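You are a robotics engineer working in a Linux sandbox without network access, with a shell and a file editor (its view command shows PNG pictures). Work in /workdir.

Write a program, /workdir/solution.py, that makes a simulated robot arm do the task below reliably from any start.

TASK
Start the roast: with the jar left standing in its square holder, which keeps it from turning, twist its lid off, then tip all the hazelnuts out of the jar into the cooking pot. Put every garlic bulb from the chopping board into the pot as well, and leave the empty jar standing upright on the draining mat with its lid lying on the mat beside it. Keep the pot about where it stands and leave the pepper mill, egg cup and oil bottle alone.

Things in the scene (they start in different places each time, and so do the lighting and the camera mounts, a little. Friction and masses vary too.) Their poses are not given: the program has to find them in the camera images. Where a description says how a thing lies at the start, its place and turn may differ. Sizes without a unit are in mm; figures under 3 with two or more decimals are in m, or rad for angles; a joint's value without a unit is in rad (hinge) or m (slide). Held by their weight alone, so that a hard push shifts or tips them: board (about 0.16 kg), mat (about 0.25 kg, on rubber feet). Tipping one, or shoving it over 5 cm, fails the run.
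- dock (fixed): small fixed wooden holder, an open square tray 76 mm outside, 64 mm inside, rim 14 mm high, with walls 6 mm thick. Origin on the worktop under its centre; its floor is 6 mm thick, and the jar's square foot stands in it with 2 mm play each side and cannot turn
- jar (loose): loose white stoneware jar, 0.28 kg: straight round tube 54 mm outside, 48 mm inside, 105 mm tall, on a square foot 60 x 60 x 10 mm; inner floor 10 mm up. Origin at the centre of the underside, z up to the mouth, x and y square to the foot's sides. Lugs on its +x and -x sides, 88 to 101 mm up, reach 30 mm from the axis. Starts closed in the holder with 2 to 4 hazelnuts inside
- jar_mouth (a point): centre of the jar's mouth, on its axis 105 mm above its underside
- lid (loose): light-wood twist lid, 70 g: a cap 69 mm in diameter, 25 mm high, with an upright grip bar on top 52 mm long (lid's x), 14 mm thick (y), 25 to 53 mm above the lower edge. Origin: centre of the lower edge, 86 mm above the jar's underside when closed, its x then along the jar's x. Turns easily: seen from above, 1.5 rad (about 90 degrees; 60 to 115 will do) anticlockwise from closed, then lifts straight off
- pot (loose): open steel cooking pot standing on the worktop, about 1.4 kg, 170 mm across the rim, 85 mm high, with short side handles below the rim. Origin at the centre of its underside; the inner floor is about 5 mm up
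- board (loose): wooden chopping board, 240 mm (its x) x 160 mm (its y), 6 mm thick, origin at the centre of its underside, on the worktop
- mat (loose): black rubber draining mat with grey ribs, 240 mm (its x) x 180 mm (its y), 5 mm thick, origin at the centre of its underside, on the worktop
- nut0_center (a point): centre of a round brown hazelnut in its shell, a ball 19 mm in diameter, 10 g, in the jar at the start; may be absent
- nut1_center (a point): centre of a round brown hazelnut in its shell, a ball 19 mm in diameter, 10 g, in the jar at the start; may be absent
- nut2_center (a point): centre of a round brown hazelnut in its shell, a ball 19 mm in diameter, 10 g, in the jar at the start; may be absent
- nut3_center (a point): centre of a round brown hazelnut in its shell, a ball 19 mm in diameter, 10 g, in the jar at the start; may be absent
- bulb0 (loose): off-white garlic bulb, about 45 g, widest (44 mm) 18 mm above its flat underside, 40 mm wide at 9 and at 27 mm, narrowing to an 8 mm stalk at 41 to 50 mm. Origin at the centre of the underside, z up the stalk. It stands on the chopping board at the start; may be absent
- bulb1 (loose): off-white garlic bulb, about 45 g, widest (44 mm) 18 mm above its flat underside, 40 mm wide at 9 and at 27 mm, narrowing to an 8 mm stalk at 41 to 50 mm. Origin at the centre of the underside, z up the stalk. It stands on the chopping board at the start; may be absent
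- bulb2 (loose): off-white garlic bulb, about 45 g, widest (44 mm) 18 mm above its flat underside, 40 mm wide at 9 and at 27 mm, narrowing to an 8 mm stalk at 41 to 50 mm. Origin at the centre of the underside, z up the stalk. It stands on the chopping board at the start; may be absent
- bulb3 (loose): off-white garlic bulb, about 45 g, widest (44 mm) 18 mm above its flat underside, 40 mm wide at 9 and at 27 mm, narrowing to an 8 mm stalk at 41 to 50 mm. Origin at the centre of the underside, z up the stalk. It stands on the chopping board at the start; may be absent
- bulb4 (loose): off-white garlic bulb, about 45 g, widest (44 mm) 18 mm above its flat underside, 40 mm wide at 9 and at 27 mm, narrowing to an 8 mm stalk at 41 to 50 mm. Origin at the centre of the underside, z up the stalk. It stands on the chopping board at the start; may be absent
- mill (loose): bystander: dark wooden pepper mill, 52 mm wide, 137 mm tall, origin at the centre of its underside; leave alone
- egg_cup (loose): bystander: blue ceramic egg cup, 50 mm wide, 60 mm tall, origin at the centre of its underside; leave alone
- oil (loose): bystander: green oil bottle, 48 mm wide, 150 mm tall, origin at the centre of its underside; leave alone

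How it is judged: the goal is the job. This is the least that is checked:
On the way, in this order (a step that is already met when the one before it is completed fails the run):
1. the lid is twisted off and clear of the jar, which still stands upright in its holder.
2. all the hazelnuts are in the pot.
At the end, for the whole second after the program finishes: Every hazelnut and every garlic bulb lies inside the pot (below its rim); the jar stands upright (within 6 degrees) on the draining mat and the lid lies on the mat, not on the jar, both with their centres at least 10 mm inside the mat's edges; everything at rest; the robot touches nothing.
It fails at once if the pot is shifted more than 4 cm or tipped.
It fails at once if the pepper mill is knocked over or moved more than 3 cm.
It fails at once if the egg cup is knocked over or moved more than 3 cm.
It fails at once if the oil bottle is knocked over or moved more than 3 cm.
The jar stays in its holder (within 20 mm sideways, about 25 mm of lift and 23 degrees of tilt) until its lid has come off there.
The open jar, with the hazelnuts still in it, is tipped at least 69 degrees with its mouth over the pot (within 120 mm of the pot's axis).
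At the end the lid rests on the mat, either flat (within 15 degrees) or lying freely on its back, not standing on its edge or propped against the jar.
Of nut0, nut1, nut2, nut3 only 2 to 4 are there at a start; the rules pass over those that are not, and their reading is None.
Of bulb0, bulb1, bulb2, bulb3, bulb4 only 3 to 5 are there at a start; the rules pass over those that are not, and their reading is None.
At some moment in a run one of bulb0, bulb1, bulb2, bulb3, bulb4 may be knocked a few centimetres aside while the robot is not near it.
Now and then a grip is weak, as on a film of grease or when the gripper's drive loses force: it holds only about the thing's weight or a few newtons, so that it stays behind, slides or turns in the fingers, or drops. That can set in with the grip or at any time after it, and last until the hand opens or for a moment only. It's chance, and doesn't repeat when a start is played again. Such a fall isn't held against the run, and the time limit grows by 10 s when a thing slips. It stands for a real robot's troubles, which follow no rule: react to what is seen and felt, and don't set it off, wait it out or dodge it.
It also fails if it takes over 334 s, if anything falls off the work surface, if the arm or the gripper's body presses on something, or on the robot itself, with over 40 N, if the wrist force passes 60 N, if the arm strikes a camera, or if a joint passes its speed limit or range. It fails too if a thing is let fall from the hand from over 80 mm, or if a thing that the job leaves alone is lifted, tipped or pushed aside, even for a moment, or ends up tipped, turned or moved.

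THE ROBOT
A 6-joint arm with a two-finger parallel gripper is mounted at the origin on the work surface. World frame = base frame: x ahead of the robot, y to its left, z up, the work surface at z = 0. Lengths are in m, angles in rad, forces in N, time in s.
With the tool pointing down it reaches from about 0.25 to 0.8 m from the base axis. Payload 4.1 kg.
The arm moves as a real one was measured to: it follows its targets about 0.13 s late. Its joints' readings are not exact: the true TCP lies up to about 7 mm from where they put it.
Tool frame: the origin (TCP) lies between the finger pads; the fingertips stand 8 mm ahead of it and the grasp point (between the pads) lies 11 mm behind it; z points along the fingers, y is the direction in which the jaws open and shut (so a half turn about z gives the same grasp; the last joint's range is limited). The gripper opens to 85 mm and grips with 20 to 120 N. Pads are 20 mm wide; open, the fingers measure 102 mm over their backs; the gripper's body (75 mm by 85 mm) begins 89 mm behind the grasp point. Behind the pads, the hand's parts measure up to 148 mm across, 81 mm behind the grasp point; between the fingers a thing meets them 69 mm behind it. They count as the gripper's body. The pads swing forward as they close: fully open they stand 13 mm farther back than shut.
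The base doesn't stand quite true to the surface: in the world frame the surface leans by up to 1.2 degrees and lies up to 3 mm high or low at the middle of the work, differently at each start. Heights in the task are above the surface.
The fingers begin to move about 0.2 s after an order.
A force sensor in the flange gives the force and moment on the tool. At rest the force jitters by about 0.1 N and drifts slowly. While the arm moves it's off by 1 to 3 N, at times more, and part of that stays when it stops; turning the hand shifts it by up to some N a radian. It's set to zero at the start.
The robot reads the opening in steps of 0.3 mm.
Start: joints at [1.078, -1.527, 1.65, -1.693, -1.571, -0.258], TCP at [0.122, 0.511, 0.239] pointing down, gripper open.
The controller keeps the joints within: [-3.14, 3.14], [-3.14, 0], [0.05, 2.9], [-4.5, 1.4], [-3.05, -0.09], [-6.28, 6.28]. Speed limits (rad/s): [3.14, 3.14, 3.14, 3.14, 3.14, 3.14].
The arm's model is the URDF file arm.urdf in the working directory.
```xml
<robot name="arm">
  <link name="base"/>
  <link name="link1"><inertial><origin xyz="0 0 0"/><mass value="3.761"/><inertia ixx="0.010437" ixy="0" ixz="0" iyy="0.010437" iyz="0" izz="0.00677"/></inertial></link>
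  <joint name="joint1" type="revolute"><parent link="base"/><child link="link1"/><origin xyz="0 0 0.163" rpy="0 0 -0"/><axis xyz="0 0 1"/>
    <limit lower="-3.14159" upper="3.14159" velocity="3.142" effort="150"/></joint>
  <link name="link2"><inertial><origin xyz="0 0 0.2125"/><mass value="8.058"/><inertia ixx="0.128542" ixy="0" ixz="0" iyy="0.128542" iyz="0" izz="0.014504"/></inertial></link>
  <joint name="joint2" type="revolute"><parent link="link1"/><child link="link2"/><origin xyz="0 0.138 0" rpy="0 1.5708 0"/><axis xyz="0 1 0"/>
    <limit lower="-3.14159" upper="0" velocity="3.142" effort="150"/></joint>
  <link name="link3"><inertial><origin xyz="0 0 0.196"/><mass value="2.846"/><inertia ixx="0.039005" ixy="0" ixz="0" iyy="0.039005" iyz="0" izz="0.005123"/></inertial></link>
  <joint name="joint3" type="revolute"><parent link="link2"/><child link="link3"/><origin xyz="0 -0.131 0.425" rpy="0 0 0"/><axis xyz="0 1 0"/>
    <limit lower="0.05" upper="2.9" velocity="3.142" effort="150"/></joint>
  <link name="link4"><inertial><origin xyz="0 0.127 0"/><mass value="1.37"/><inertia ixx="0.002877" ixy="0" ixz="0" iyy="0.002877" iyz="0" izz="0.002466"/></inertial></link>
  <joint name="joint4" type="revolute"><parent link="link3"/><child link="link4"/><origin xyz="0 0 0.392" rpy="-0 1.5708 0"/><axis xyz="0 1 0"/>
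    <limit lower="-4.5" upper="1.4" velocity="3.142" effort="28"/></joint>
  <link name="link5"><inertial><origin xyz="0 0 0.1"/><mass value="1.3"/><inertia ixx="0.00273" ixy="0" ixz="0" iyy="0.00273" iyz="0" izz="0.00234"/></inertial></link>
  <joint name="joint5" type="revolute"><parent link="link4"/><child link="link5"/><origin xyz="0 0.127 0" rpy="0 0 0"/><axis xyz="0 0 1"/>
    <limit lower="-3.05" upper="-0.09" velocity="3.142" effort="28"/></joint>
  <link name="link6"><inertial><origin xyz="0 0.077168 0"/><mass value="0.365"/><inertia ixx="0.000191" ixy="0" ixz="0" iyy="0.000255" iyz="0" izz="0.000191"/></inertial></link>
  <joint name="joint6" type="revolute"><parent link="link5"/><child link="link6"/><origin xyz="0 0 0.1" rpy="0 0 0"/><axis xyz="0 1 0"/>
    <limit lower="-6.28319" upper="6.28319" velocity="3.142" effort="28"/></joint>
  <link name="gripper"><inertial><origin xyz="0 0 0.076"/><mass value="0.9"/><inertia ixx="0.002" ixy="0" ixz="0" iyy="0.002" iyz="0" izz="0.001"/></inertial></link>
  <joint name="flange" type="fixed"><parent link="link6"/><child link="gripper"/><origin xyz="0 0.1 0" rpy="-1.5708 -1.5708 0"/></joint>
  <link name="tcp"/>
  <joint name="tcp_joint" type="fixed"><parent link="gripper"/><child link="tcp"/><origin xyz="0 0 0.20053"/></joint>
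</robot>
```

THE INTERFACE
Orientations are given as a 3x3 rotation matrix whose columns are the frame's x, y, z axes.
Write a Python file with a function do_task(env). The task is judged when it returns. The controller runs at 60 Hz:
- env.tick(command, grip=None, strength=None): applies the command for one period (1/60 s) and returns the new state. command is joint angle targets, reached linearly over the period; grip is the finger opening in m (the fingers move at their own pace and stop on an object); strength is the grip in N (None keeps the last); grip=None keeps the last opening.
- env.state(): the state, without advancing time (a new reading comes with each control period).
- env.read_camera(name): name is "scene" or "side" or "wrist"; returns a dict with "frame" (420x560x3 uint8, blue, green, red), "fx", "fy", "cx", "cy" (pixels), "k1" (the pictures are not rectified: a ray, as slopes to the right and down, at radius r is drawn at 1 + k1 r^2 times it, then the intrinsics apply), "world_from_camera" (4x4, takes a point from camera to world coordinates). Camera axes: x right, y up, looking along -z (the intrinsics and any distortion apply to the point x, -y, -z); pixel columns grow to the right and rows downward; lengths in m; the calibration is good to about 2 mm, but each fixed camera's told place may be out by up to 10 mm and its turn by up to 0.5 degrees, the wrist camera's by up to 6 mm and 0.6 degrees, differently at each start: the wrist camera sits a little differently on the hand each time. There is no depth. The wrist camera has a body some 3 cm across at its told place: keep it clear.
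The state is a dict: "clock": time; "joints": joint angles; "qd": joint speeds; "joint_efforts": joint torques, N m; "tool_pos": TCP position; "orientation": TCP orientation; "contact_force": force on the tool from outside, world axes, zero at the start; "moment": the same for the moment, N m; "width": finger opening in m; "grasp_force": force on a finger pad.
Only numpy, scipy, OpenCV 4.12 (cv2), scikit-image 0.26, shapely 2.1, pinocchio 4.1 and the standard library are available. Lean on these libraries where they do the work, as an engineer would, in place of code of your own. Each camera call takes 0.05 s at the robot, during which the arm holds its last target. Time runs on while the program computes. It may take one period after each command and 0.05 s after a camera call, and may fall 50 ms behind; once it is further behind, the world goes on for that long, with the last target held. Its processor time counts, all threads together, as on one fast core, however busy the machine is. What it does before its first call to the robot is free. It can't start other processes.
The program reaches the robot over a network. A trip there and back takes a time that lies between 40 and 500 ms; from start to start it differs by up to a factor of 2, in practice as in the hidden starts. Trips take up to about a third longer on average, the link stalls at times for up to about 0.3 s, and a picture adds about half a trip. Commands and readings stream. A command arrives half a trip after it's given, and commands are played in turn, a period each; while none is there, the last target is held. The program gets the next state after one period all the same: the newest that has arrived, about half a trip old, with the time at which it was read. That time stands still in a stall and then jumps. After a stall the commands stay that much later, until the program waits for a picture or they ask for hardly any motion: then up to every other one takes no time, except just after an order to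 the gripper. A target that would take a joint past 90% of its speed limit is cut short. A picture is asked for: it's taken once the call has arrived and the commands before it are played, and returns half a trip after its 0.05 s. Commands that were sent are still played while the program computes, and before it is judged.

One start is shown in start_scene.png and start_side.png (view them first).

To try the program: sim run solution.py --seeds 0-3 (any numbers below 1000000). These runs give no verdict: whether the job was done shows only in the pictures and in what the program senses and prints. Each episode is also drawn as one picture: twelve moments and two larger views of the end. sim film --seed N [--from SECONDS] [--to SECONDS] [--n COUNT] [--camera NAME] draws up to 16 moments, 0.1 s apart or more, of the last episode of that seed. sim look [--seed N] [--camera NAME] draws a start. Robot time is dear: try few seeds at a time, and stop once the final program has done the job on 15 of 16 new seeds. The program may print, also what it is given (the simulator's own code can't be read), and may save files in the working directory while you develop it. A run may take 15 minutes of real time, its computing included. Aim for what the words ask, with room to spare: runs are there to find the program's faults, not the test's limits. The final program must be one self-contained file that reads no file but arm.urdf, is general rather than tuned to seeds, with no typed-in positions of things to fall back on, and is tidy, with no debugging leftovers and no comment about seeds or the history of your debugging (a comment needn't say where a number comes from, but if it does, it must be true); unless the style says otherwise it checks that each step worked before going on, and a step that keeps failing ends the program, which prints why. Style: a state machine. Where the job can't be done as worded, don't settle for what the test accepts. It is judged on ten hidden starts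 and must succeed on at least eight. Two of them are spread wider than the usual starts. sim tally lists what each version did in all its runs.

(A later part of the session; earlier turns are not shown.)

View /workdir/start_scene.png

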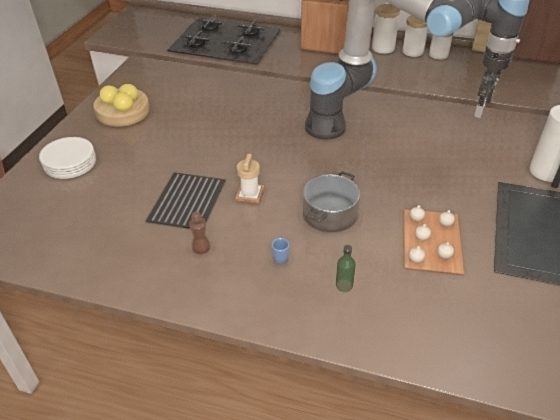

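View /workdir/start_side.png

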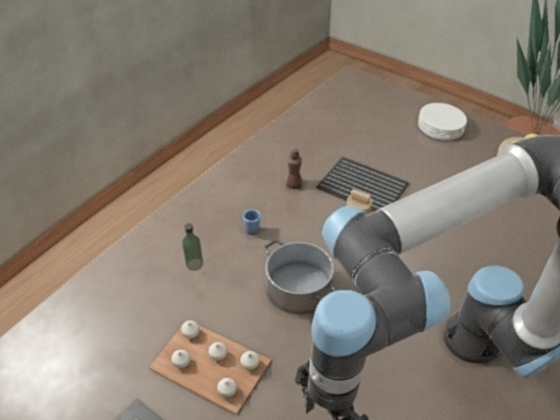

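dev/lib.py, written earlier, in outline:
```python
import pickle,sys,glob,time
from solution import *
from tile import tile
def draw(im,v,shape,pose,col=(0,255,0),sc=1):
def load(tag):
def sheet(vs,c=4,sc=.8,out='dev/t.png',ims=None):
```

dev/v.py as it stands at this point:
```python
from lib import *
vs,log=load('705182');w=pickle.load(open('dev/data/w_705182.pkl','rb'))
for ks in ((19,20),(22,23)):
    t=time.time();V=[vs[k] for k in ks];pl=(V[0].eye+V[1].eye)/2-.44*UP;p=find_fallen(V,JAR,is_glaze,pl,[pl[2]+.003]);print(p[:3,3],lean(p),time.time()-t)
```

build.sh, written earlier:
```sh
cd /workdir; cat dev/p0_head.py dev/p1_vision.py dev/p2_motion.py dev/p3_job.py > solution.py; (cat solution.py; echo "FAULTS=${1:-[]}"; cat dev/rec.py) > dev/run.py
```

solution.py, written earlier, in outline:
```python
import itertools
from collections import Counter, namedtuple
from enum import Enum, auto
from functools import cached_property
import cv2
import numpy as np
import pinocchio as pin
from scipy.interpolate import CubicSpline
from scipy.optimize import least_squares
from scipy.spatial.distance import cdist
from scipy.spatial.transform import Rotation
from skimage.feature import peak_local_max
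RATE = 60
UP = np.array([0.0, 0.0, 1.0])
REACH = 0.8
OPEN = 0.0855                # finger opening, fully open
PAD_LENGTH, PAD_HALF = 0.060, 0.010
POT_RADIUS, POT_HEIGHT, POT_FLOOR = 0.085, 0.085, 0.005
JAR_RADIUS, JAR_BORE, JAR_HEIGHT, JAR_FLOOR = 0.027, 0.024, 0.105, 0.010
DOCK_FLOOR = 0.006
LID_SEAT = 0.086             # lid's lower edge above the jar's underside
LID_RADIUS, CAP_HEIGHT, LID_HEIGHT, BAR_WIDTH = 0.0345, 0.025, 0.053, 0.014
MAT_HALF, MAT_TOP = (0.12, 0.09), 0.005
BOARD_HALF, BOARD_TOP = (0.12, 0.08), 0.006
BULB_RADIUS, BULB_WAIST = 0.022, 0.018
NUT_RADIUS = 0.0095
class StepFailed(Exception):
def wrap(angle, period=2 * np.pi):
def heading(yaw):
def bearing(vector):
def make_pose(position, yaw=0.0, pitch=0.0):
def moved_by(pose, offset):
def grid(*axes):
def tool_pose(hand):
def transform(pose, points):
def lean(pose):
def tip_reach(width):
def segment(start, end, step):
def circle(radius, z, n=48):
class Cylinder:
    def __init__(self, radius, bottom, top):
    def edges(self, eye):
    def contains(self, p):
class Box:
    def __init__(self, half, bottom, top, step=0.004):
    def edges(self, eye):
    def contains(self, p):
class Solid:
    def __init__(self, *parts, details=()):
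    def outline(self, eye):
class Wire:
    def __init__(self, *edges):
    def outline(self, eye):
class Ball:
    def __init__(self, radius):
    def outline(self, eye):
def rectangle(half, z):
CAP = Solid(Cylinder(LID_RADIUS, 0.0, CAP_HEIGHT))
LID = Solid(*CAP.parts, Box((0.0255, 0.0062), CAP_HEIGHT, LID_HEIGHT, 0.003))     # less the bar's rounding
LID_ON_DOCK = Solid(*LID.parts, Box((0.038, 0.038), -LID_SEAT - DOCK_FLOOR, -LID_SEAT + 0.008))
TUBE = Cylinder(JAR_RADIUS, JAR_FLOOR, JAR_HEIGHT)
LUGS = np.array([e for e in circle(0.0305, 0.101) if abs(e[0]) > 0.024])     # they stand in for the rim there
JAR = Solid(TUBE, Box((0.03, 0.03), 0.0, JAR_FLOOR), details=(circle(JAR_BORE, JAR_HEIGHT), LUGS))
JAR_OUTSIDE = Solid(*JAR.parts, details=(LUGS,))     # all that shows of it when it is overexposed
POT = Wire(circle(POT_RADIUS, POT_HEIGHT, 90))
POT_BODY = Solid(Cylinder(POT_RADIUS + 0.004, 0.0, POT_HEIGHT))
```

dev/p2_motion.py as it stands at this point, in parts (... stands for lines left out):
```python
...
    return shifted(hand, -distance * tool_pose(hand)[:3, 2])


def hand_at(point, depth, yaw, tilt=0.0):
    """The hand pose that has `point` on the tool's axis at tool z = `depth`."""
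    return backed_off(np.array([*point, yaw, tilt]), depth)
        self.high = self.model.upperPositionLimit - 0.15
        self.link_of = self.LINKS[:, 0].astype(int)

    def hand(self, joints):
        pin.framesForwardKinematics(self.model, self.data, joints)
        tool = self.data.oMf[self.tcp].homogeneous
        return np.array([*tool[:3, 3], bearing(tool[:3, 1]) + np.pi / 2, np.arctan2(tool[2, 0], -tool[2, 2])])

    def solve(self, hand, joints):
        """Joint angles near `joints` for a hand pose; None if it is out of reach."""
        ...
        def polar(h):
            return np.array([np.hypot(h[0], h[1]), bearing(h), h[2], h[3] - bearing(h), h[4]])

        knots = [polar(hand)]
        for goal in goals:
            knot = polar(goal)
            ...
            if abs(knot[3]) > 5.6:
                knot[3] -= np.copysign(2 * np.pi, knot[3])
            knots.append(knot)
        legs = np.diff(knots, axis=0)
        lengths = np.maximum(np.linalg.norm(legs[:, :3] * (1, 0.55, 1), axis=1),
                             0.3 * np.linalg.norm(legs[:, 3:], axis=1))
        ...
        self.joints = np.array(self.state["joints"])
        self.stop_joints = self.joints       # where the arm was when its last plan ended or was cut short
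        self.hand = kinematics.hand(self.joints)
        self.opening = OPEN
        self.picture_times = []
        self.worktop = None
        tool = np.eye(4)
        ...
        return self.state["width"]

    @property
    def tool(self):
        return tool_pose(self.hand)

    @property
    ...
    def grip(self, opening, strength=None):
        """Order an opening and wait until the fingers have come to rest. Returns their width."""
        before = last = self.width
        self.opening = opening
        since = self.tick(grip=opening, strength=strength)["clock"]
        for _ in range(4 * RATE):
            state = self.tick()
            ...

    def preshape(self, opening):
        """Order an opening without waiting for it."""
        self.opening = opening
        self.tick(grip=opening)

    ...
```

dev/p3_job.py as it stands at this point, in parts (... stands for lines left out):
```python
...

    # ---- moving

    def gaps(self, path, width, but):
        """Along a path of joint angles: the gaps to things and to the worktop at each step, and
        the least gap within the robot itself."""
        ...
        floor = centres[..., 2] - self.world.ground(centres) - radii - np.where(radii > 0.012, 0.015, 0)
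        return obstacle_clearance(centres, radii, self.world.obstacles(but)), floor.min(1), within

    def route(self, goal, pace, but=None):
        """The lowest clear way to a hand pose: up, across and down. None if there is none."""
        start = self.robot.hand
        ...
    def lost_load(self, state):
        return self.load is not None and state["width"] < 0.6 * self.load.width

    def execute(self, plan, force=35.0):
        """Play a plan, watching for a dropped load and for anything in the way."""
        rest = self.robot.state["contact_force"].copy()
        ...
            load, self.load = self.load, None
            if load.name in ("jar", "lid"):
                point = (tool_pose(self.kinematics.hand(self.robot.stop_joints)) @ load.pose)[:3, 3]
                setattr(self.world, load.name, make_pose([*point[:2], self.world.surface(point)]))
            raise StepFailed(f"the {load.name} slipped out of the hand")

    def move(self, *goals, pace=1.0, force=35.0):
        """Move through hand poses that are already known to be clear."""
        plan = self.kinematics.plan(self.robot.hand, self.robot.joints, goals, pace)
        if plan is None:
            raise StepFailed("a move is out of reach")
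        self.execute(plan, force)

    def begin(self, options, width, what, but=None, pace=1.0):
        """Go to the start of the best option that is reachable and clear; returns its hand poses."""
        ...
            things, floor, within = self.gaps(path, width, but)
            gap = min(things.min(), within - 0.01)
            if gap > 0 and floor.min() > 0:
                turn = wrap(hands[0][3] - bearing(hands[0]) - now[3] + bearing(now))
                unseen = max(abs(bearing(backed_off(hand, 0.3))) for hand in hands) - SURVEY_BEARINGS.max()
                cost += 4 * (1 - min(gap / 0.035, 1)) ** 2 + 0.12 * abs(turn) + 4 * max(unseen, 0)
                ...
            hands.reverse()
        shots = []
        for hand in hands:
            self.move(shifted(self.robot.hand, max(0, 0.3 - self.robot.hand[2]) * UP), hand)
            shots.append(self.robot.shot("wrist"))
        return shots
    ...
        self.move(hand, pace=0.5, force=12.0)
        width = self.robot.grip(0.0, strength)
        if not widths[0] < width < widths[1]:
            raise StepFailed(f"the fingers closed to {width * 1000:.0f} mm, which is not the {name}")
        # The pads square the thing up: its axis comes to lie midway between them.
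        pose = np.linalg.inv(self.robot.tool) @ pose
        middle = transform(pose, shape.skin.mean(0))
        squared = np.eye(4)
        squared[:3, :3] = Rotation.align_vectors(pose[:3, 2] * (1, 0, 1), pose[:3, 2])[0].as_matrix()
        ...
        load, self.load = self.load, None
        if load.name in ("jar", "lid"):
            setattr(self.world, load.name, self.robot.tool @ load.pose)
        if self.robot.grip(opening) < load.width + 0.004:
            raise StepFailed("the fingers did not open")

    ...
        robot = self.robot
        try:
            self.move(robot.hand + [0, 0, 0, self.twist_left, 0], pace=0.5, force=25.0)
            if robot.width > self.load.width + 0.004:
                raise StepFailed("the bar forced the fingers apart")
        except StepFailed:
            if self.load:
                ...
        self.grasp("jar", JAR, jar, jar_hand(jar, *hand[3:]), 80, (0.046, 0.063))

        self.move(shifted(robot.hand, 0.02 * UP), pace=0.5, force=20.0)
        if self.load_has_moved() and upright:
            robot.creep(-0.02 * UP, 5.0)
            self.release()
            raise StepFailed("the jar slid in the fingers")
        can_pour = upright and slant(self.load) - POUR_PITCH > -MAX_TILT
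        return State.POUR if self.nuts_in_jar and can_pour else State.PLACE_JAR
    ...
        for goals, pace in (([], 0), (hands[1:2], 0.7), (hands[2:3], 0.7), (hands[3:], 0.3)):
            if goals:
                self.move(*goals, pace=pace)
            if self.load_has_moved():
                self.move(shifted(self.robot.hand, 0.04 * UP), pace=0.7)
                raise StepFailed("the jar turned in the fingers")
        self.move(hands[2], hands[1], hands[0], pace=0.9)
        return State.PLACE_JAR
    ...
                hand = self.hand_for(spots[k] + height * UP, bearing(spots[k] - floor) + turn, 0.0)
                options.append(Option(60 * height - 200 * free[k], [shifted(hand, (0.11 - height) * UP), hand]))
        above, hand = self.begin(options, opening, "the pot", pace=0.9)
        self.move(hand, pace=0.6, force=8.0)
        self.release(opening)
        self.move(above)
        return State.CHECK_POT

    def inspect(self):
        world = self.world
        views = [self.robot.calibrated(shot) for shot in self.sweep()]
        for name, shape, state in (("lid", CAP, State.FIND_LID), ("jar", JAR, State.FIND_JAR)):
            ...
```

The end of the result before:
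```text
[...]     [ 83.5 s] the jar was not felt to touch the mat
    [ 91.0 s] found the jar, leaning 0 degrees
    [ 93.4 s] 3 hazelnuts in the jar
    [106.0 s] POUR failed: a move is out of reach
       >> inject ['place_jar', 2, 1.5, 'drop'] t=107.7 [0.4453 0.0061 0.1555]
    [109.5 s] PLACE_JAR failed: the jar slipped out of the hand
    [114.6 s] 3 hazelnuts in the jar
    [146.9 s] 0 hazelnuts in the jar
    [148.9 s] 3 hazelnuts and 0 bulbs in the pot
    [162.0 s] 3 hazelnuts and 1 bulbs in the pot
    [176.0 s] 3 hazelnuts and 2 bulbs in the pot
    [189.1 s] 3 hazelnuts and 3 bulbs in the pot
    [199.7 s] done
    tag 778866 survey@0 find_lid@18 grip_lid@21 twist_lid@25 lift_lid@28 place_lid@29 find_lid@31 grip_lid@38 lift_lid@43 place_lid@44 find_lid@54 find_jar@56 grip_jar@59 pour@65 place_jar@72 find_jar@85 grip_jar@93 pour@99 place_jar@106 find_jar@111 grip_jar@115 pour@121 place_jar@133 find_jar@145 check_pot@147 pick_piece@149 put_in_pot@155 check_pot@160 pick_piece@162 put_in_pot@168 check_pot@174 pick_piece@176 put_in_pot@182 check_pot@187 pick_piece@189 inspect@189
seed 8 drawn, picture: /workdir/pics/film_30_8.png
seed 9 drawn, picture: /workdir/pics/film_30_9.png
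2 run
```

```bash
cd /workdir; cat > dev/v.py <<'E'
from lib import *
k=Kinematics()
for tag,t in (('694460',79.5),('694460',102.6),('778866',71.5),('778866',105.5)):
    vs,log=load(tag);q=log[np.searchsorted(log[:,0],t),18:24].astype(float);h=k.hand(q);print(q,h)
    for d in (.2,.4,.6):
        print('   ',k.solve(h+[0,0,-.02*d,0,-d],q),k.postures([h+[0,0,-.02*d,0,-d]]))
vs,log=load('694460');m=(log[:,0]>38)&(log[:,0]<43);print(log[m][::10][:,[0,3,4,5,6,10,11]])
sheet([v for v in vs if 19<v.t<53 or 104<v.t<133])
E
python dev/v.py
```

View /workdir/dev/t.png

```text
[-0.4683 -1.2494  1.5666 -1.3747 -1.4518 -6.0757] [ 0.4757 -0.0505  0.1349 -0.7071 -0.5257]
    [-0.4863 -1.1059  1.4217 -1.173  -1.4249 -6.1168] [array([-0.4863, -1.1059,  1.4217, -1.173 , -1.4249,  0.1663])]
    None [array([-0.4994, -0.9594,  1.2816, -0.9777, -1.4053,  0.126 ])]
    None [array([-0.5085, -0.8127,  1.149 , -0.7892, -1.3918,  0.0864])]
[-0.4678 -1.2427  1.5587 -1.3637 -1.4536 -6.0832] [ 0.4753 -0.0507  0.135  -0.6992 -0.5348]
    [-0.4851 -1.0987  1.4134 -1.1622 -1.4278 -6.1232] [array([-0.4851, -1.0987,  1.4134, -1.1622, -1.4278,  0.16  ])]
    None [array([-0.4977, -0.9518,  1.2731, -0.9671, -1.4091,  0.1208])]
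    None [array([-0.5063, -0.805 ,  1.1405, -0.7788, -1.3962,  0.0823])]
[-0.4373 -1.3895  1.7448 -1.3963 -1.4761 -6.1232] [ 0.4123 -0.0135  0.136  -0.6231 -0.5374]
    None [array([-0.4528, -1.243 ,  1.6199, -1.2175, -1.4566,  0.1266])]
    None [array([-0.4639, -1.0962,  1.5026, -1.0458, -1.4427,  0.0948])]
    None [array([-0.4714, -0.9515,  1.3954, -0.8817, -1.4332,  0.0641])]
[-0.4494 -1.4075  1.7653 -1.4196 -1.4494 -6.0696] [ 0.4147 -0.0108  0.1358 -0.6946 -0.5221]
    [-0.4702 -1.2638  1.6444 -1.2419 -1.4232 -6.1135] [array([-0.4702, -1.2638,  1.6444, -1.2419, -1.4232,  0.1697])]
    None [array([-0.4852, -1.1188,  1.5305, -1.0712, -1.4043,  0.1277])]
    None [array([-0.4954, -0.975 ,  1.4259, -0.9075, -1.3915,  0.0874])]
[[38.0167  0.1932  2.9584 10.7408 -0.0581  0.0855  0.    ]
 [38.1833  0.1854  3.8388  9.4155  0.3507  0.0855  0.    ]
 [38.6583  0.1848  3.3877  9.9828  1.0211  0.0855  0.    ]
 [38.8167  0.1848  3.6096  9.6383  0.7352  0.0855  0.    ]
 [38.9917  0.1829  3.3687  9.495   1.2761  0.077   0.    ]
 [39.1583  0.1732  3.2528 10.5792  0.3796  0.0521  0.    ]
 [39.325   0.1559  3.7749 10.541   0.6994  0.0399  0.    ]
 [39.4917  0.1398  3.3923  9.3755 -1.2778  0.0399  0.    ]
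 [39.6583  0.1326  2.8514  8.69   -0.1577  0.0399  0.    ]
 [39.8     0.1316  2.7255  9.1151  0.0874  0.0399  0.    ]
 [39.9917  0.1315  2.9551  9.5451  0.097   0.0399  0.    ]
 [40.1667  0.1315  3.0574  9.4319  0.3577  0.0399  0.    ]
 [40.325   0.1315  2.8845  8.8977 -0.1536  0.0277  0.    ]
 [40.4917  0.1317  2.8422  9.6419  3.7668  0.0116 41.4347]
 [40.6583  0.1317  2.4087  9.2121  3.6031  0.0116 41.4308]
 [40.8167  0.1317  2.7747  9.4971  3.2349  0.0116 41.4307]
 [40.9917  0.1317  3.3974  9.3764  0.3412  0.0116 41.1313]
 [41.1583  0.1343  3.1729  9.2958 -0.9981  0.0116 41.1033]
 [41.325   0.1429  3.0339  9.2721 -1.4258  0.0116 41.1033]
 [41.4917  0.1554  3.9456 10.0552 -1.3489  0.0136  9.3354]
 [41.65    0.1657  1.9889  9.7502 -0.8443  0.0133  7.3459]
 [41.8333  0.1709  3.4161 10.1464 -0.5806  0.      0.    ]
 [41.9917  0.1715  3.3598  9.9559 -0.6741  0.      0.    ]
 [42.1417  0.1715  3.2276  9.701  -0.6625  0.      0.    ]
 [42.3083  0.1715  3.2782 10.4583 -0.7096  0.0085  0.    ]
 [42.4917  0.1715  3.34    9.5972 -0.54    0.0359  0.    ]
 [42.6583  0.1715  2.9207  9.8212 -1.1819  0.0594  0.    ]
 [42.825   0.1715  3.4486  9.9813 -0.6378  0.06    0.    ]
 [42.9917  0.1731  3.7092 10.0713 -1.3239  0.06    0.    ]]
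```

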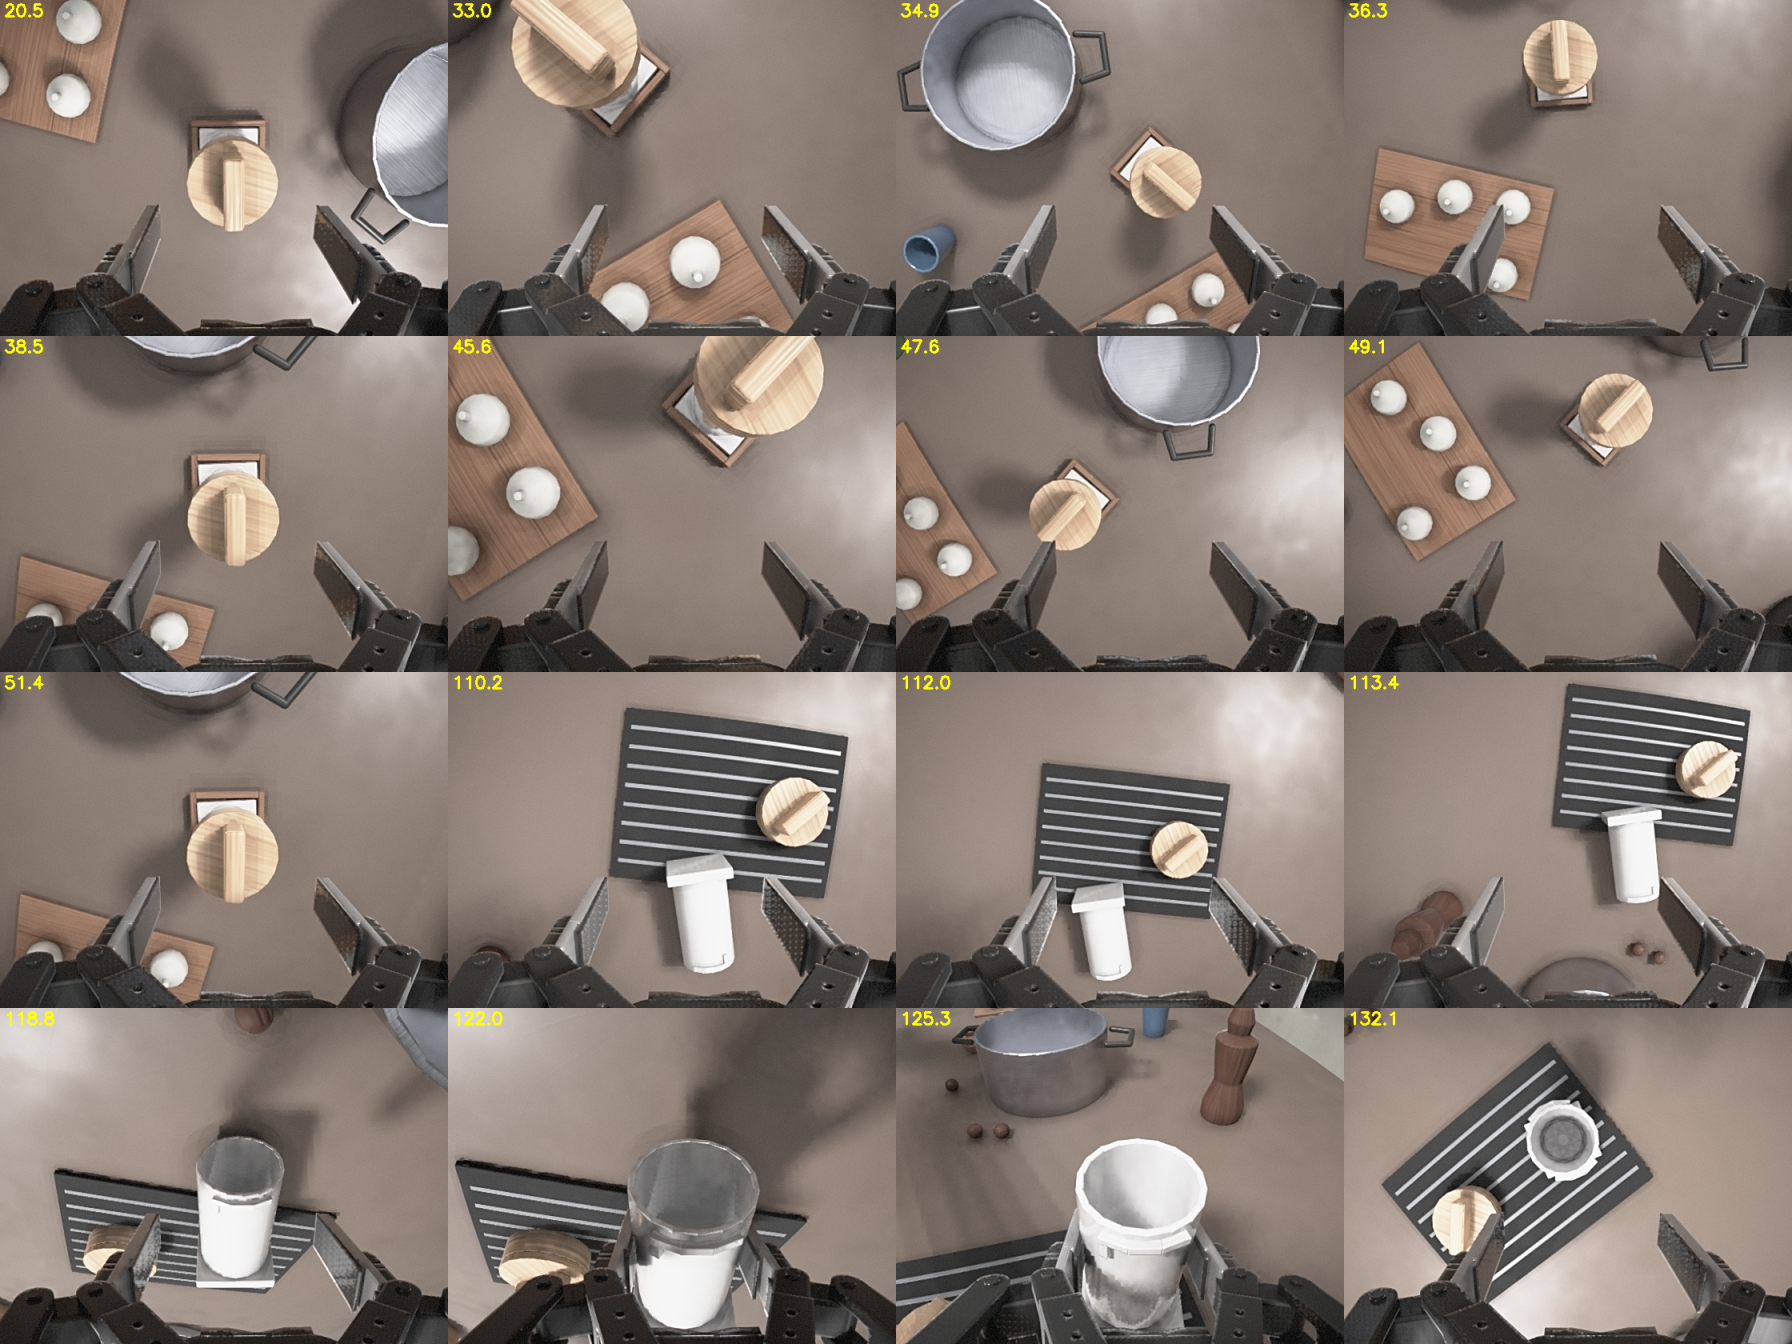

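```bash
cd /workdir; python - <<'E'
s=open('dev/p2_motion.py').read()
s=s.replace('''    def hand(self, joints):
''','''    def hand(self, joints):
        """The hand pose for joint angles. Its yaw counts the last joint's full turns."""
''').replace("""        return np.array([*tool[:3, 3], bearing(tool[:3, 1]) + np.pi / 2, np.arctan2(tool[2, 0], -tool[2, 2])])
""","""        wound = joints[0] - joints[5]
        yaw = wound + wrap(bearing(tool[:3, 1]) + np.pi / 2 - wound)
        return np.array([*tool[:3, 3], yaw, np.arctan2(tool[2, 0], -tool[2, 2])])
""")
a=s.index("        knots = [polar(hand)]");b=s.index("        legs = np.diff")
s=s[:a]+"        knots = [polar(h) for h in (hand, *goals)]\n"+s[b:]
s=s.replace("def hand_at(",'''def with_yaw_near(hand, yaw):
    return np.array([*hand[:3], yaw + wrap(hand[3] - yaw), hand[4]])


def windings(start, goal):
    """`goal` with the yaws, whole turns apart, that leave the last joint room to work; nearest first."""
    turn = wrap(goal[3] - bearing(goal))
    turns = [t for t in (turn - 2 * np.pi, turn, turn + 2 * np.pi) if -4.4 < t < 3.8]
    return [np.array([*goal[:3], bearing(goal) + t, goal[4]])
            for t in sorted(turns, key=lambda t: abs(t - start[3] + bearing(start)))]


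def hand_at(''')
s=s.replace("""    @property
    def tool(self):""","""    @property
    def grip_is_weak(self):
        return self.state["grasp_force"] < 0.4 * self.strength

    @property
    def tool(self):""").replace("        self.opening = OPEN\n","        self.opening, self.strength = OPEN, 40.0\n")
s=s.replace("""        self.opening = opening
        since = self.tick(grip=opening, strength=strength)["clock"]""","""        self.opening, self.strength = opening, strength or self.strength
        since = self.tick(grip=opening, strength=self.strength)["clock"]""")
open('dev/p2_motion.py','w').write(s)

s=open('dev/p3_job.py').read()
a=s.index("    def route(");b=s.index("    def execute(")
s=s[:a]+'''    def route(self, goal, pace):
        """The lowest clear way to a hand pose: up, across and down. None if there is none."""
        start = self.robot.hand
        for goal, rise in itertools.product(windings(start, goal), (0, 0.02, 0.04, 0.07, 0.1, 0.14, 0.2, 0.28)):
            z = max(start[2], goal[2]) + rise
            up, over = (shifted(end, (z - end[2]) * UP) for end in (start, goal))
            plan = self.kinematics.plan(start, self.robot.joints, [up, over, goal], pace)
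            if plan is None:
                continue
            things, floor, within = self.gaps(plan.joints, self.robot.width)
            # A gap may be small at either end, but it has to grow on the way from there.
            gone, left = (np.linalg.norm(plan.hands[:, :2] - end[:2], axis=1) for end in (start, goal))
            needs = [np.minimum(ROOM, np.minimum(gap[0] + 0.1 * gone, gap[-1] + 0.1 * left)) - 0.003
                     for gap in (things, floor)]
            if within > 0.01 and (things > needs[0]).all() and (floor > needs[1]).all():
                return plan
        return None

    def lost_load(self, state):
        return self.load is not None and state["width"] < 0.003

'''+s[b:]
s=s.replace("def gaps(self, path, width, but):","def gaps(self, path, width, but=None):")
s=s.replace("""        plan = self.kinematics.plan(self.robot.hand, self.robot.joints, goals, pace)
        if plan is None:
            raise StepFailed("a move is out of reach")
        self.execute(plan, force)
""","""        self.move_exactly([with_yaw_near(goal, self.robot.hand[3]) for goal in goals], pace, force)

    def move_exactly(self, goals, pace=1.0, force=35.0):
        \"\"\"Like `move`, but the yaws' whole turns count.\"\"\"
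        plan = self.kinematics.plan(self.robot.hand, self.robot.joints, goals, pace)
        if plan is None:
            raise StepFailed("a move is out of reach")
        self.execute(plan, force)
""")
s=s.replace("self.move(shifted(self.robot.hand, max(0, 0.3 - self.robot.hand[2]) * UP), hand)","self.move_exactly([shifted(self.robot.hand, max(0, 0.3 - self.robot.hand[2]) * UP), hand])")
s=s.replace("turn = wrap(hands[0][3] - bearing(hands[0]) - now[3] + bearing(now))","turn = windings(now, hands[0])[0][3] - bearing(hands[0]) - now[3] + bearing(now)")
s=s.replace("""                setattr(self.world, load.name, make_pose([*point[:2], self.world.surface(point)]))
""","""                point[2] = self.world.surface(point)
                if load.name == "lid" and np.linalg.norm(point[:2] - self.world.jar[:2, 3]) < 0.06:
                    point = transform(self.world.jar, LID_SEAT * UP)
                setattr(self.world, load.name, make_pose(point))
""")
s=s.replace("""which is not the {name}")
""","""which is not the {name}")
        if self.robot.grip_is_weak:
            raise StepFailed(f"the fingers hardly press on the {name}")
""")
s=s.replace("        if self.robot.grip(opening) < load.width + 0.004:","        held = self.robot.width\n        if self.robot.grip(opening) < held + 0.004:")
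s=s.replace("""            if robot.width > self.load.width + 0.004:
                raise StepFailed("the bar forced the fingers apart")""","""            if robot.width > self.load.width + 0.004 or robot.grip_is_weak:
                raise StepFailed("the grip on the bar gave way")""")
s=s.replace("""        if self.load_has_moved() and upright:
""","""        if (self.load_has_moved() or robot.grip_is_weak) and upright:
""").replace('"the jar slid in the fingers"','"the grip on the jar gave way"')
s=s.replace("""            if self.load_has_moved():
                self.move(shifted(self.robot.hand, 0.04 * UP), pace=0.7)
                raise StepFailed("the jar turned in the fingers")""","""            if self.load_has_moved() or self.robot.grip_is_weak:
                self.move(shifted(self.robot.hand, 0.04 * UP), pace=0.7)
                raise StepFailed("the grip on the jar gave way")""")
s=s.replace("""        self.move(hand, pace=0.6, force=8.0)
""","""        try:
            self.move(hand, pace=0.6, force=8.0)
        except StepFailed:
            # A piece that has come down on the others is as good as in.
            if self.load is None or self.robot.hand[2] > floor[2] + 0.075:
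                raise
""")
open('dev/p3_job.py','w').write(s)
E
sh dev/build.sh; cat > dev/mock.py <<'E'
"""Planner-only stress test: perfect perception, ideal arm."""
import sys,time,io,contextlib;sys.path.insert(0,'.')
import solution as S, numpy as np
from solution import *
from shapely.geometry import Point,box
from shapely import affinity
TOLD=np.array([[-0.0,-0.9712,-0.2381,0.0714],[1,0,0,-0.0136],[0,-0.2381,0.9712,-0.1808],[0,0,0,1]])
class R(Robot):
    def __init__(s,k):
        s.kinematics=k;s.joints=np.array([1.078,-1.527,1.65,-1.693,-1.571,-0.258]);s.hand=k.hand(s.joints);s.mount=TOLD;s.opening=OPEN;s.strength=40
        s.state=dict(clock=0,width=OPEN,contact_force=np.zeros(3),grasp_force=80);s.minq=9
    def follow(s,p,stop=None): s.joints=p.joints[-1];s.hand=s.kinematics.hand(s.joints);s.state['clock']+=p.times[-1]+.4;return True
    def creep(s,o,f): s.hand=shifted(s.hand,-.006*UP);s.joints=s.kinematics.solve(s.hand,s.joints);s.state['clock']+=3;return True
    def grip(s,o,strength=None): s.opening=o;s.state['width']=o or s.w;s.state['clock']+=1;return s.width
    def preshape(s,o): s.opening=o;s.state['width']=o
    def shot(s,c): s.state['clock']+=.3
    def wait(s,t):pass
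    def look(s): return V(s.tool@s.mount)
    def calibrated(s,x): return s.look()
class V:
    def __init__(s,p): s.eye=p[:3,3]
    def elbow_room(s,p): return 0
def layout(g):
    while True:
        out={};polys=[]
        for n,shape,rr,aa in (('mat',box(-.12,-.09,.12,.09),(.37,.72),52),('board',box(-.12,-.08,.12,.08),(.37,.72),52),('pot',Point(0,0).buffer(.085).union(box(-.12,-.025,.12,.025)),(.37,.74),55),('dock',box(-.038,-.038,.038,.038),(.36,.75),55))+tuple((k,Point(0,0).buffer(.026),(.62,.85),25) for k in BYSTANDERS):
            for _ in range(100):
                a=np.radians(g.uniform(-aa,aa));p=g.uniform(*rr)*heading(a);y=a+g.uniform(-.7,.7) if n in('mat','board') else g.uniform(0,6.28)
                P=affinity.translate(affinity.rotate(shape,y,use_radians=True,origin=(0,0)),*p[:2])
                if all(P.distance(Q)>(.045 if n in BYSTANDERS or n=='dock' else .02) for Q in polys):polys.append(P);out[n]=make_pose(p,y);break
        if len(out)==7:return out
class J(Job):
    def __init__(s,seed):
        S.Robot=lambda e,k:R(k);super().__init__(None);s.g=np.random.default_rng(seed);s.poured=False;s.L=layout(s.g)
    def survey(s):
        s.sweep();w=s.world;L=s.L;w.mat,w.board,w.pot=L['mat'],L['board'],L['pot'];s.seat_lid(moved_by(L['dock'],.092*UP))
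        w.bystanders=[Obstacle(*L[k][:2,3],0,r+.008,h+.005) for k,(c,r,h) in BYSTANDERS.items()];c=[]
        for _ in range(200):
            p=transform(w.board,[s.g.uniform(-.095,.095),s.g.uniform(-.055,.055),.024])
            if len(c)<5 and all(np.linalg.norm(p-q)>.066 for q in c):c.append(p)
        w.pieces=[Piece('bulb',BULB,p) for p in c]
        for n in('mat','board','pot'):s.look_down(L[n][:3,3],.42)
        return State.FIND_LID
    def see_upright_lid(s,v,g):return g
    def see_upright_jar(s,v,g):return g
    def load_has_moved(s):return False
    def grasp(s,name,*a): s.robot.w={'lid':.0116,'jar':.05,'bulb':.041}[name];s.last=a[1][:3,3];super().grasp(name,*a)
    def pour(s): r=super().pour();s.poured=True;return r
    def pick_piece(s): s.keep=list(s.world.pieces);return super().pick_piece()
    def find_pieces(s,v,c,k): return s.keep
    def release(s,o=OPEN):
        if s.load.name=='bulb':s.inp=s.inp+[(s.robot.tool@s.load.pose)[:3,3]*[1,1,0]+.023*UP]
        super().release(o)
    inp=[]
    def inspect(s): s.sweep();return State.DONE
S.best_yaw=lambda v,sh,p:p;S.search_pose=lambda v,sh,p,*a:[(p[0],1)];S.fit_pose=lambda v,sh,p,*a:(p,1)
for seed in range(int(sys.argv[1]),int(sys.argv[2])):
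    j=J(seed);S.count_nuts=lambda v,f,r:3*(j.poured==(r>.05));S.bulbs_in_pot=lambda v,f:j.inp
    b=io.StringIO();t=time.time()
    with contextlib.redirect_stdout(b): j.run()
    bad=[l for l in b.getvalue().splitlines() if 'fail' in l or 'giving' in l]
    if bad or j.robot.state['clock']>150: print(seed,round(j.robot.state['clock']),round(time.time()-t,1),bad[:2],bad[-1:],{k:(round(float(np.hypot(*p[:2,3])),2),int(np.degrees(bearing(p[:3,3])))) for k,p in j.L.items()})
E
for i in 0 1 2 3; do OMP_NUM_THREADS=1 python dev/mock.py $((i*40)) $((i*40+40)) > dev/m$i.txt 2>&1 & done; wait; cat dev/m?.txt
```

```text
0 155 1.2 [] [] {'mat': (0.46, 14), 'board': (0.65, -50), 'pot': (0.67, 47), 'dock': (0.52, -22), 'pepper mill': (0.77, -18), 'egg cup': (0.71, 5), 'oil bottle': (0.78, 24)}
1 156 1.1 [] [] {'mat': (0.7, 1), 'board': (0.48, 46), 'pot': (0.65, -51), 'dock': (0.67, -18), 'pepper mill': (0.79, 23), 'egg cup': (0.76, 13), 'oil bottle': (0.81, -17)}
5 151 1.2 [] [] {'mat': (0.65, 31), 'board': (0.39, -22), 'pot': (0.61, 54), 'dock': (0.74, -7), 'pepper mill': (0.71, 17), 'egg cup': (0.63, 8), 'oil bottle': (0.82, 8)}
6 136 1.2 ['[132.4 s] INSPECT failed: a move is out of reach', '[133.4 s] INSPECT failed: a move is out of reach'] ['[136.4 s] giving up: INSPECT keeps failing'] {'mat': (0.49, 3), 'board': (0.39, -39), 'pot': (0.73, -54), 'dock': (0.53, 38), 'pepper mill': (0.66, -18), 'egg cup': (0.74, 12), 'oil bottle': (0.65, 18)}
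9 153 1.3 [] [] {'mat': (0.47, 38), 'board': (0.54, -6), 'pot': (0.68, -54), 'dock': (0.75, 31), 'pepper mill': (0.83, 19), 'egg cup': (0.83, 2), 'oil bottle': (0.76, -6)}
17 151 1.1 [] [] {'mat': (0.43, 35), 'board': (0.45, -13), 'pot': (0.46, -53), 'dock': (0.75, -45), 'pepper mill': (0.75, -23), 'egg cup': (0.75, -1), 'oil bottle': (0.81, 20)}
24 152 1.1 [] [] {'mat': (0.51, -17), 'board': (0.4, 38), 'pot': (0.63, -49), 'dock': (0.67, -32), 'pepper mill': (0.83, -14), 'egg cup': (0.68, 9), 'oil bottle': (0.82, 17)}
28 152 1.1 [] [] {'mat': (0.68, 36), 'board': (0.39, -48), 'pot': (0.4, 34), 'dock': (0.43, -17), 'pepper mill': (0.62, 6), 'egg cup': (0.67, -7), 'oil bottle': (0.79, -20)}
35 156 1.1 [] [] {'mat': (0.53, -16), 'board': (0.4, 46), 'pot': (0.38, -50), 'dock': (0.4, 8), 'pepper mill': (0.68, 17), 'egg cup': (0.76, -14), 'oil bottle': (0.82, 0)}
45 159 1.3 [] [] {'mat': (0.55, 7), 'board': (0.55, 32), 'pot': (0.63, -41), 'dock': (0.4, -38), 'pepper mill': (0.65, -14), 'egg cup': (0.78, -7), 'oil bottle': (0.84, -24)}
50 159 1.1 [] [] {'mat': (0.66, 29), 'board': (0.45, 49), 'pot': (0.58, -47), 'dock': (0.74, -25), 'pepper mill': (0.65, -8), 'egg cup': (0.78, -6), 'oil bottle': (0.65, 14)}
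57 137 1.1 ['[131.7 s] INSPECT failed: a move is out of reach', '[133.8 s] INSPECT failed: a move is out of reach'] ['[136.8 s] giving up: INSPECT keeps failing'] {'mat': (0.53, 19), 'board': (0.51, -16), 'pot': (0.73, 49), 'dock': (0.73, 32), 'pepper mill': (0.78, 1), 'egg cup': (0.82, 19), 'oil bottle': (0.8, -21)}
61 133 1.0 ['[127.5 s] INSPECT failed: a move is out of reach', '[129.6 s] INSPECT failed: a move is out of reach'] ['[132.6 s] giving up: INSPECT keeps failing'] {'mat': (0.64, -13), 'board': (0.52, 21), 'pot': (0.72, 54), 'dock': (0.39, -3), 'pepper mill': (0.82, 23), 'egg cup': (0.63, 10), 'oil bottle': (0.84, 9)}
70 150 1.1 [] [] {'mat': (0.62, -12), 'board': (0.63, 48), 'pot': (0.37, -32), 'dock': (0.68, -31), 'pepper mill': (0.76, 6), 'egg cup': (0.77, 14), 'oil bottle': (0.71, 22)}
71 153 1.3 [] [] {'mat': (0.55, -25), 'board': (0.44, 14), 'pot': (0.67, -50), 'dock': (0.57, 51), 'pepper mill': (0.84, 13), 'egg cup': (0.76, -2), 'oil bottle': (0.65, 4)}
72 154 1.2 [] [] {'mat': (0.37, 35), 'board': (0.62, -40), 'pot': (0.71, 49), 'dock': (0.66, 6), 'pepper mill': (0.8, -19), 'egg cup': (0.71, 23), 'oil bottle': (0.69, -3)}
73 155 1.1 [] [] {'mat': (0.48, 0), 'board': (0.45, 50), 'pot': (0.66, -35), 'dock': (0.42, -53), 'pepper mill': (0.83, 8), 'egg cup': (0.82, -5), 'oil bottle': (0.71, -7)}
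74 153 1.2 [] [] {'mat': (0.55, 41), 'board': (0.63, -51), 'pot': (0.73, 12), 'dock': (0.44, -43), 'pepper mill': (0.71, -7), 'egg cup': (0.84, -18), 'oil bottle': (0.63, -13)}
90 158 1.1 [] [] {'mat': (0.61, -13), 'board': (0.67, 20), 'pot': (0.42, -54), 'dock': (0.41, 45), 'pepper mill': (0.82, -4), 'egg cup': (0.72, 5), 'oil bottle': (0.84, -13)}
92 159 1.1 [] [] {'mat': (0.4, 10), 'board': (0.37, -48), 'pot': (0.66, 54), 'dock': (0.73, 7), 'pepper mill': (0.85, -16), 'egg cup': (0.75, -20), 'oil bottle': (0.75, -5)}
97 161 1.3 [] [] {'mat': (0.52, 18), 'board': (0.43, 49), 'pot': (0.39, -51), 'dock': (0.69, -10), 'pepper mill': (0.64, 2), 'egg cup': (0.78, -19), 'oil bottle': (0.85, 11)}
99 151 1.1 [] [] {'mat': (0.57, 0), 'board': (0.59, 49), 'pot': (0.58, -23), 'dock': (0.38, 30), 'pepper mill': (0.76, -3), 'egg cup': (0.77, 4), 'oil bottle': (0.7, 23)}
103 133 1.1 ['[129.4 s] INSPECT failed: a move is out of reach', '[130.4 s] INSPECT failed: a move is out of reach'] ['[133.4 s] giving up: INSPECT keeps failing'] {'mat': (0.45, -19), 'board': (0.67, 37), 'pot': (0.73, -6), 'dock': (0.69, -50), 'pepper mill': (0.74, 17), 'egg cup': (0.82, -24), 'oil bottle': (0.83, 11)}
109 154 1.4 ['[150.2 s] INSPECT failed: a move is out of reach', '[151.2 s] INSPECT failed: a move is out of reach'] ['[154.2 s] giving up: INSPECT keeps failing'] {'mat': (0.66, 4), 'board': (0.55, -36), 'pot': (0.73, 54), 'dock': (0.44, 18), 'pepper mill': (0.84, 14), 'egg cup': (0.77, -19), 'oil bottle': (0.64, 19)}
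Traceback (most recent call last):
  File "/workdir/dev/mock.py", line 60, in <module>
    with contextlib.redirect_stdout(b): j.run()
                                        ~~~~~^^
  File "/workdir/solution.py", line 1090, in run
    state = getattr(self, state.name.lower())()
  File "/workdir/solution.py", line 1556, in place_jar
    self.set_down(spots, [(0.0, 0.0), (6.0, np.pi / 2), (6.0, -np.pi / 2)], 0.7)
    ~~~~~~~~~~~~~^^^^^^^^^^^^^^^^^^^^^^^^^^^^^^^^^^^^^^^^^^^^^^^^^^^^^^^^^^^^^^^
  File "/workdir/solution.py", line 1361, in set_down
    self.move(backed_off(self.robot.hand, 0.06), pace=0.7)
    ~~~~~~~~~^^^^^^^^^^^^^^^^^^^^^^^^^^^^^^^^^^^^^^^^^^^^^
  File "/workdir/solution.py", line 1166, in move
    self.move_exactly([with_yaw_near(goal, self.robot.hand[3]) for goal in goals], pace, force)
    ~~~~~~~~~~~~~~~~~^^^^^^^^^^^^^^^^^^^^^^^^^^^^^^^^^^^^^^^^^^^^^^^^^^^^^^^^^^^^^^^^^^^^^^^^^^
  File "/workdir/solution.py", line 1170, in move_exactly
    plan = self.kinematics.plan(self.robot.hand, self.robot.joints, goals, pace)
  File "/workdir/solution.py", line 742, in plan
    path.append(self.solve(h, path[-1]))
                ~~~~~~~~~~^^^^^^^^^^^^^
  File "/workdir/solution.py", line 703, in solve
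    pin.framesForwardKinematics(self.model, self.data, joints)
    ~~~~~~~~~~~~~~~~~~~~~~~~~~~^^^^^^^^^^^^^^^^^^^^^^^^^^^^^^^
Boost.Python.ArgumentError: Python argument types in
    None.framesForwardKinematics(Model, Data, NoneType)
did not match C++ signature:
    framesForwardKinematics(pinocchio::ModelTpl<double, 0, pinocchio::JointCollectionDefaultTpl> model, pinocchio::DataTpl<double, 0, pinocchio::JointCollectionDefaultTpl> {lvalue} data, Eigen::MatrixBase<Eigen::Matrix<double, -1, 1, 0, -1, 1> > q)
121 160 1.2 [] [] {'mat': (0.47, 13), 'board': (0.64, -48), 'pot': (0.53, 48), 'dock': (0.68, -19), 'pepper mill': (0.77, 0), 'egg cup': (0.7, 6), 'oil bottle': (0.8, -23)}
127 153 1.1 [] [] {'mat': (0.44, -45), 'board': (0.48, 42), 'pot': (0.71, -49), 'dock': (0.59, -20), 'pepper mill': (0.82, -6), 'egg cup': (0.81, 5), 'oil bottle': (0.78, 22)}
129 152 1.2 [] [] {'mat': (0.45, -12), 'board': (0.64, 40), 'pot': (0.6, -49), 'dock': (0.63, -33), 'pepper mill': (0.83, 3), 'egg cup': (0.8, 15), 'oil bottle': (0.73, 23)}
130 152 1.2 [] [] {'mat': (0.4, -4), 'board': (0.55, -51), 'pot': (0.67, 31), 'dock': (0.72, -34), 'pepper mill': (0.73, -12), 'egg cup': (0.75, 17), 'oil bottle': (0.83, -18)}
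135 157 1.3 [] [] {'mat': (0.47, 5), 'board': (0.45, 50), 'pot': (0.7, -42), 'dock': (0.74, -17), 'pepper mill': (0.67, -9), 'egg cup': (0.78, 10), 'oil bottle': (0.69, 6)}
140 162 1.1 [] [] {'mat': (0.59, 17), 'board': (0.58, -28), 'pot': (0.41, 52), 'dock': (0.52, -51), 'pepper mill': (0.82, 0), 'egg cup': (0.84, -11), 'oil bottle': (0.64, 2)}
141 169 1.3 [] [] {'mat': (0.72, 24), 'board': (0.56, -33), 'pot': (0.48, 53), 'dock': (0.63, -54), 'pepper mill': (0.8, 0), 'egg cup': (0.76, -17), 'oil bottle': (0.66, -12)}
144 162 1.2 [] [] {'mat': (0.39, 30), 'board': (0.47, -42), 'pot': (0.68, 48), 'dock': (0.69, -35), 'pepper mill': (0.82, 7), 'egg cup': (0.64, -3), 'oil bottle': (0.81, -14)}
147 64 2.4 ['[ 63.6 s] PLACE_JAR failed: there is no clear way to a place on the mat', '[ 63.6 s] PLACE_JAR failed: there is no clear way to a place on the mat'] ['[ 63.6 s] giving up: PLACE_JAR keeps failing'] {'mat': (0.64, 50), 'board': (0.64, 5), 'pot': (0.63, -43), 'dock': (0.36, -54), 'pepper mill': (0.63, 22), 'egg cup': (0.83, -22), 'oil bottle': (0.74, -10)}
150 151 1.1 [] [] {'mat': (0.7, -51), 'board': (0.61, -17), 'pot': (0.41, 35), 'dock': (0.65, 45), 'pepper mill': (0.73, 14), 'egg cup': (0.78, 23), 'oil bottle': (0.81, -11)}
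151 167 1.4 [] [] {'mat': (0.5, 0), 'board': (0.69, -51), 'pot': (0.63, 53), 'dock': (0.37, -31), 'pepper mill': (0.68, -10), 'egg cup': (0.64, -20), 'oil bottle': (0.65, 18)}
153 140 1.1 ['[135.0 s] INSPECT failed: a move is out of reach', '[137.2 s] INSPECT failed: a move is out of reach'] ['[140.2 s] giving up: INSPECT keeps failing'] {'mat': (0.56, 45), 'board': (0.57, -11), 'pot': (0.73, -54), 'dock': (0.62, 10), 'pepper mill': (0.81, -19), 'egg cup': (0.7, -21), 'oil bottle': (0.71, 18)}
156 161 1.5 [] [] {'mat': (0.37, -37), 'board': (0.63, 44), 'pot': (0.72, -45), 'dock': (0.67, 18), 'pepper mill': (0.71, -24), 'egg cup': (0.67, -3), 'oil bottle': (0.63, -11)}
158 141 1.0 ['[135.9 s] INSPECT failed: a move is out of reach', '[138.0 s] INSPECT failed: a move is out of reach'] ['[141.0 s] giving up: INSPECT keeps failing'] {'mat': (0.64, 48), 'board': (0.63, 9), 'pot': (0.74, -16), 'dock': (0.38, 1), 'pepper mill': (0.79, 19), 'egg cup': (0.77, 2), 'oil bottle': (0.83, -3)}
159 154 1.3 [] [] {'mat': (0.57, 32), 'board': (0.72, -21), 'pot': (0.71, 54), 'dock': (0.4, -17), 'pepper mill': (0.79, 3), 'egg cup': (0.65, 10), 'oil bottle': (0.72, 16)}
```

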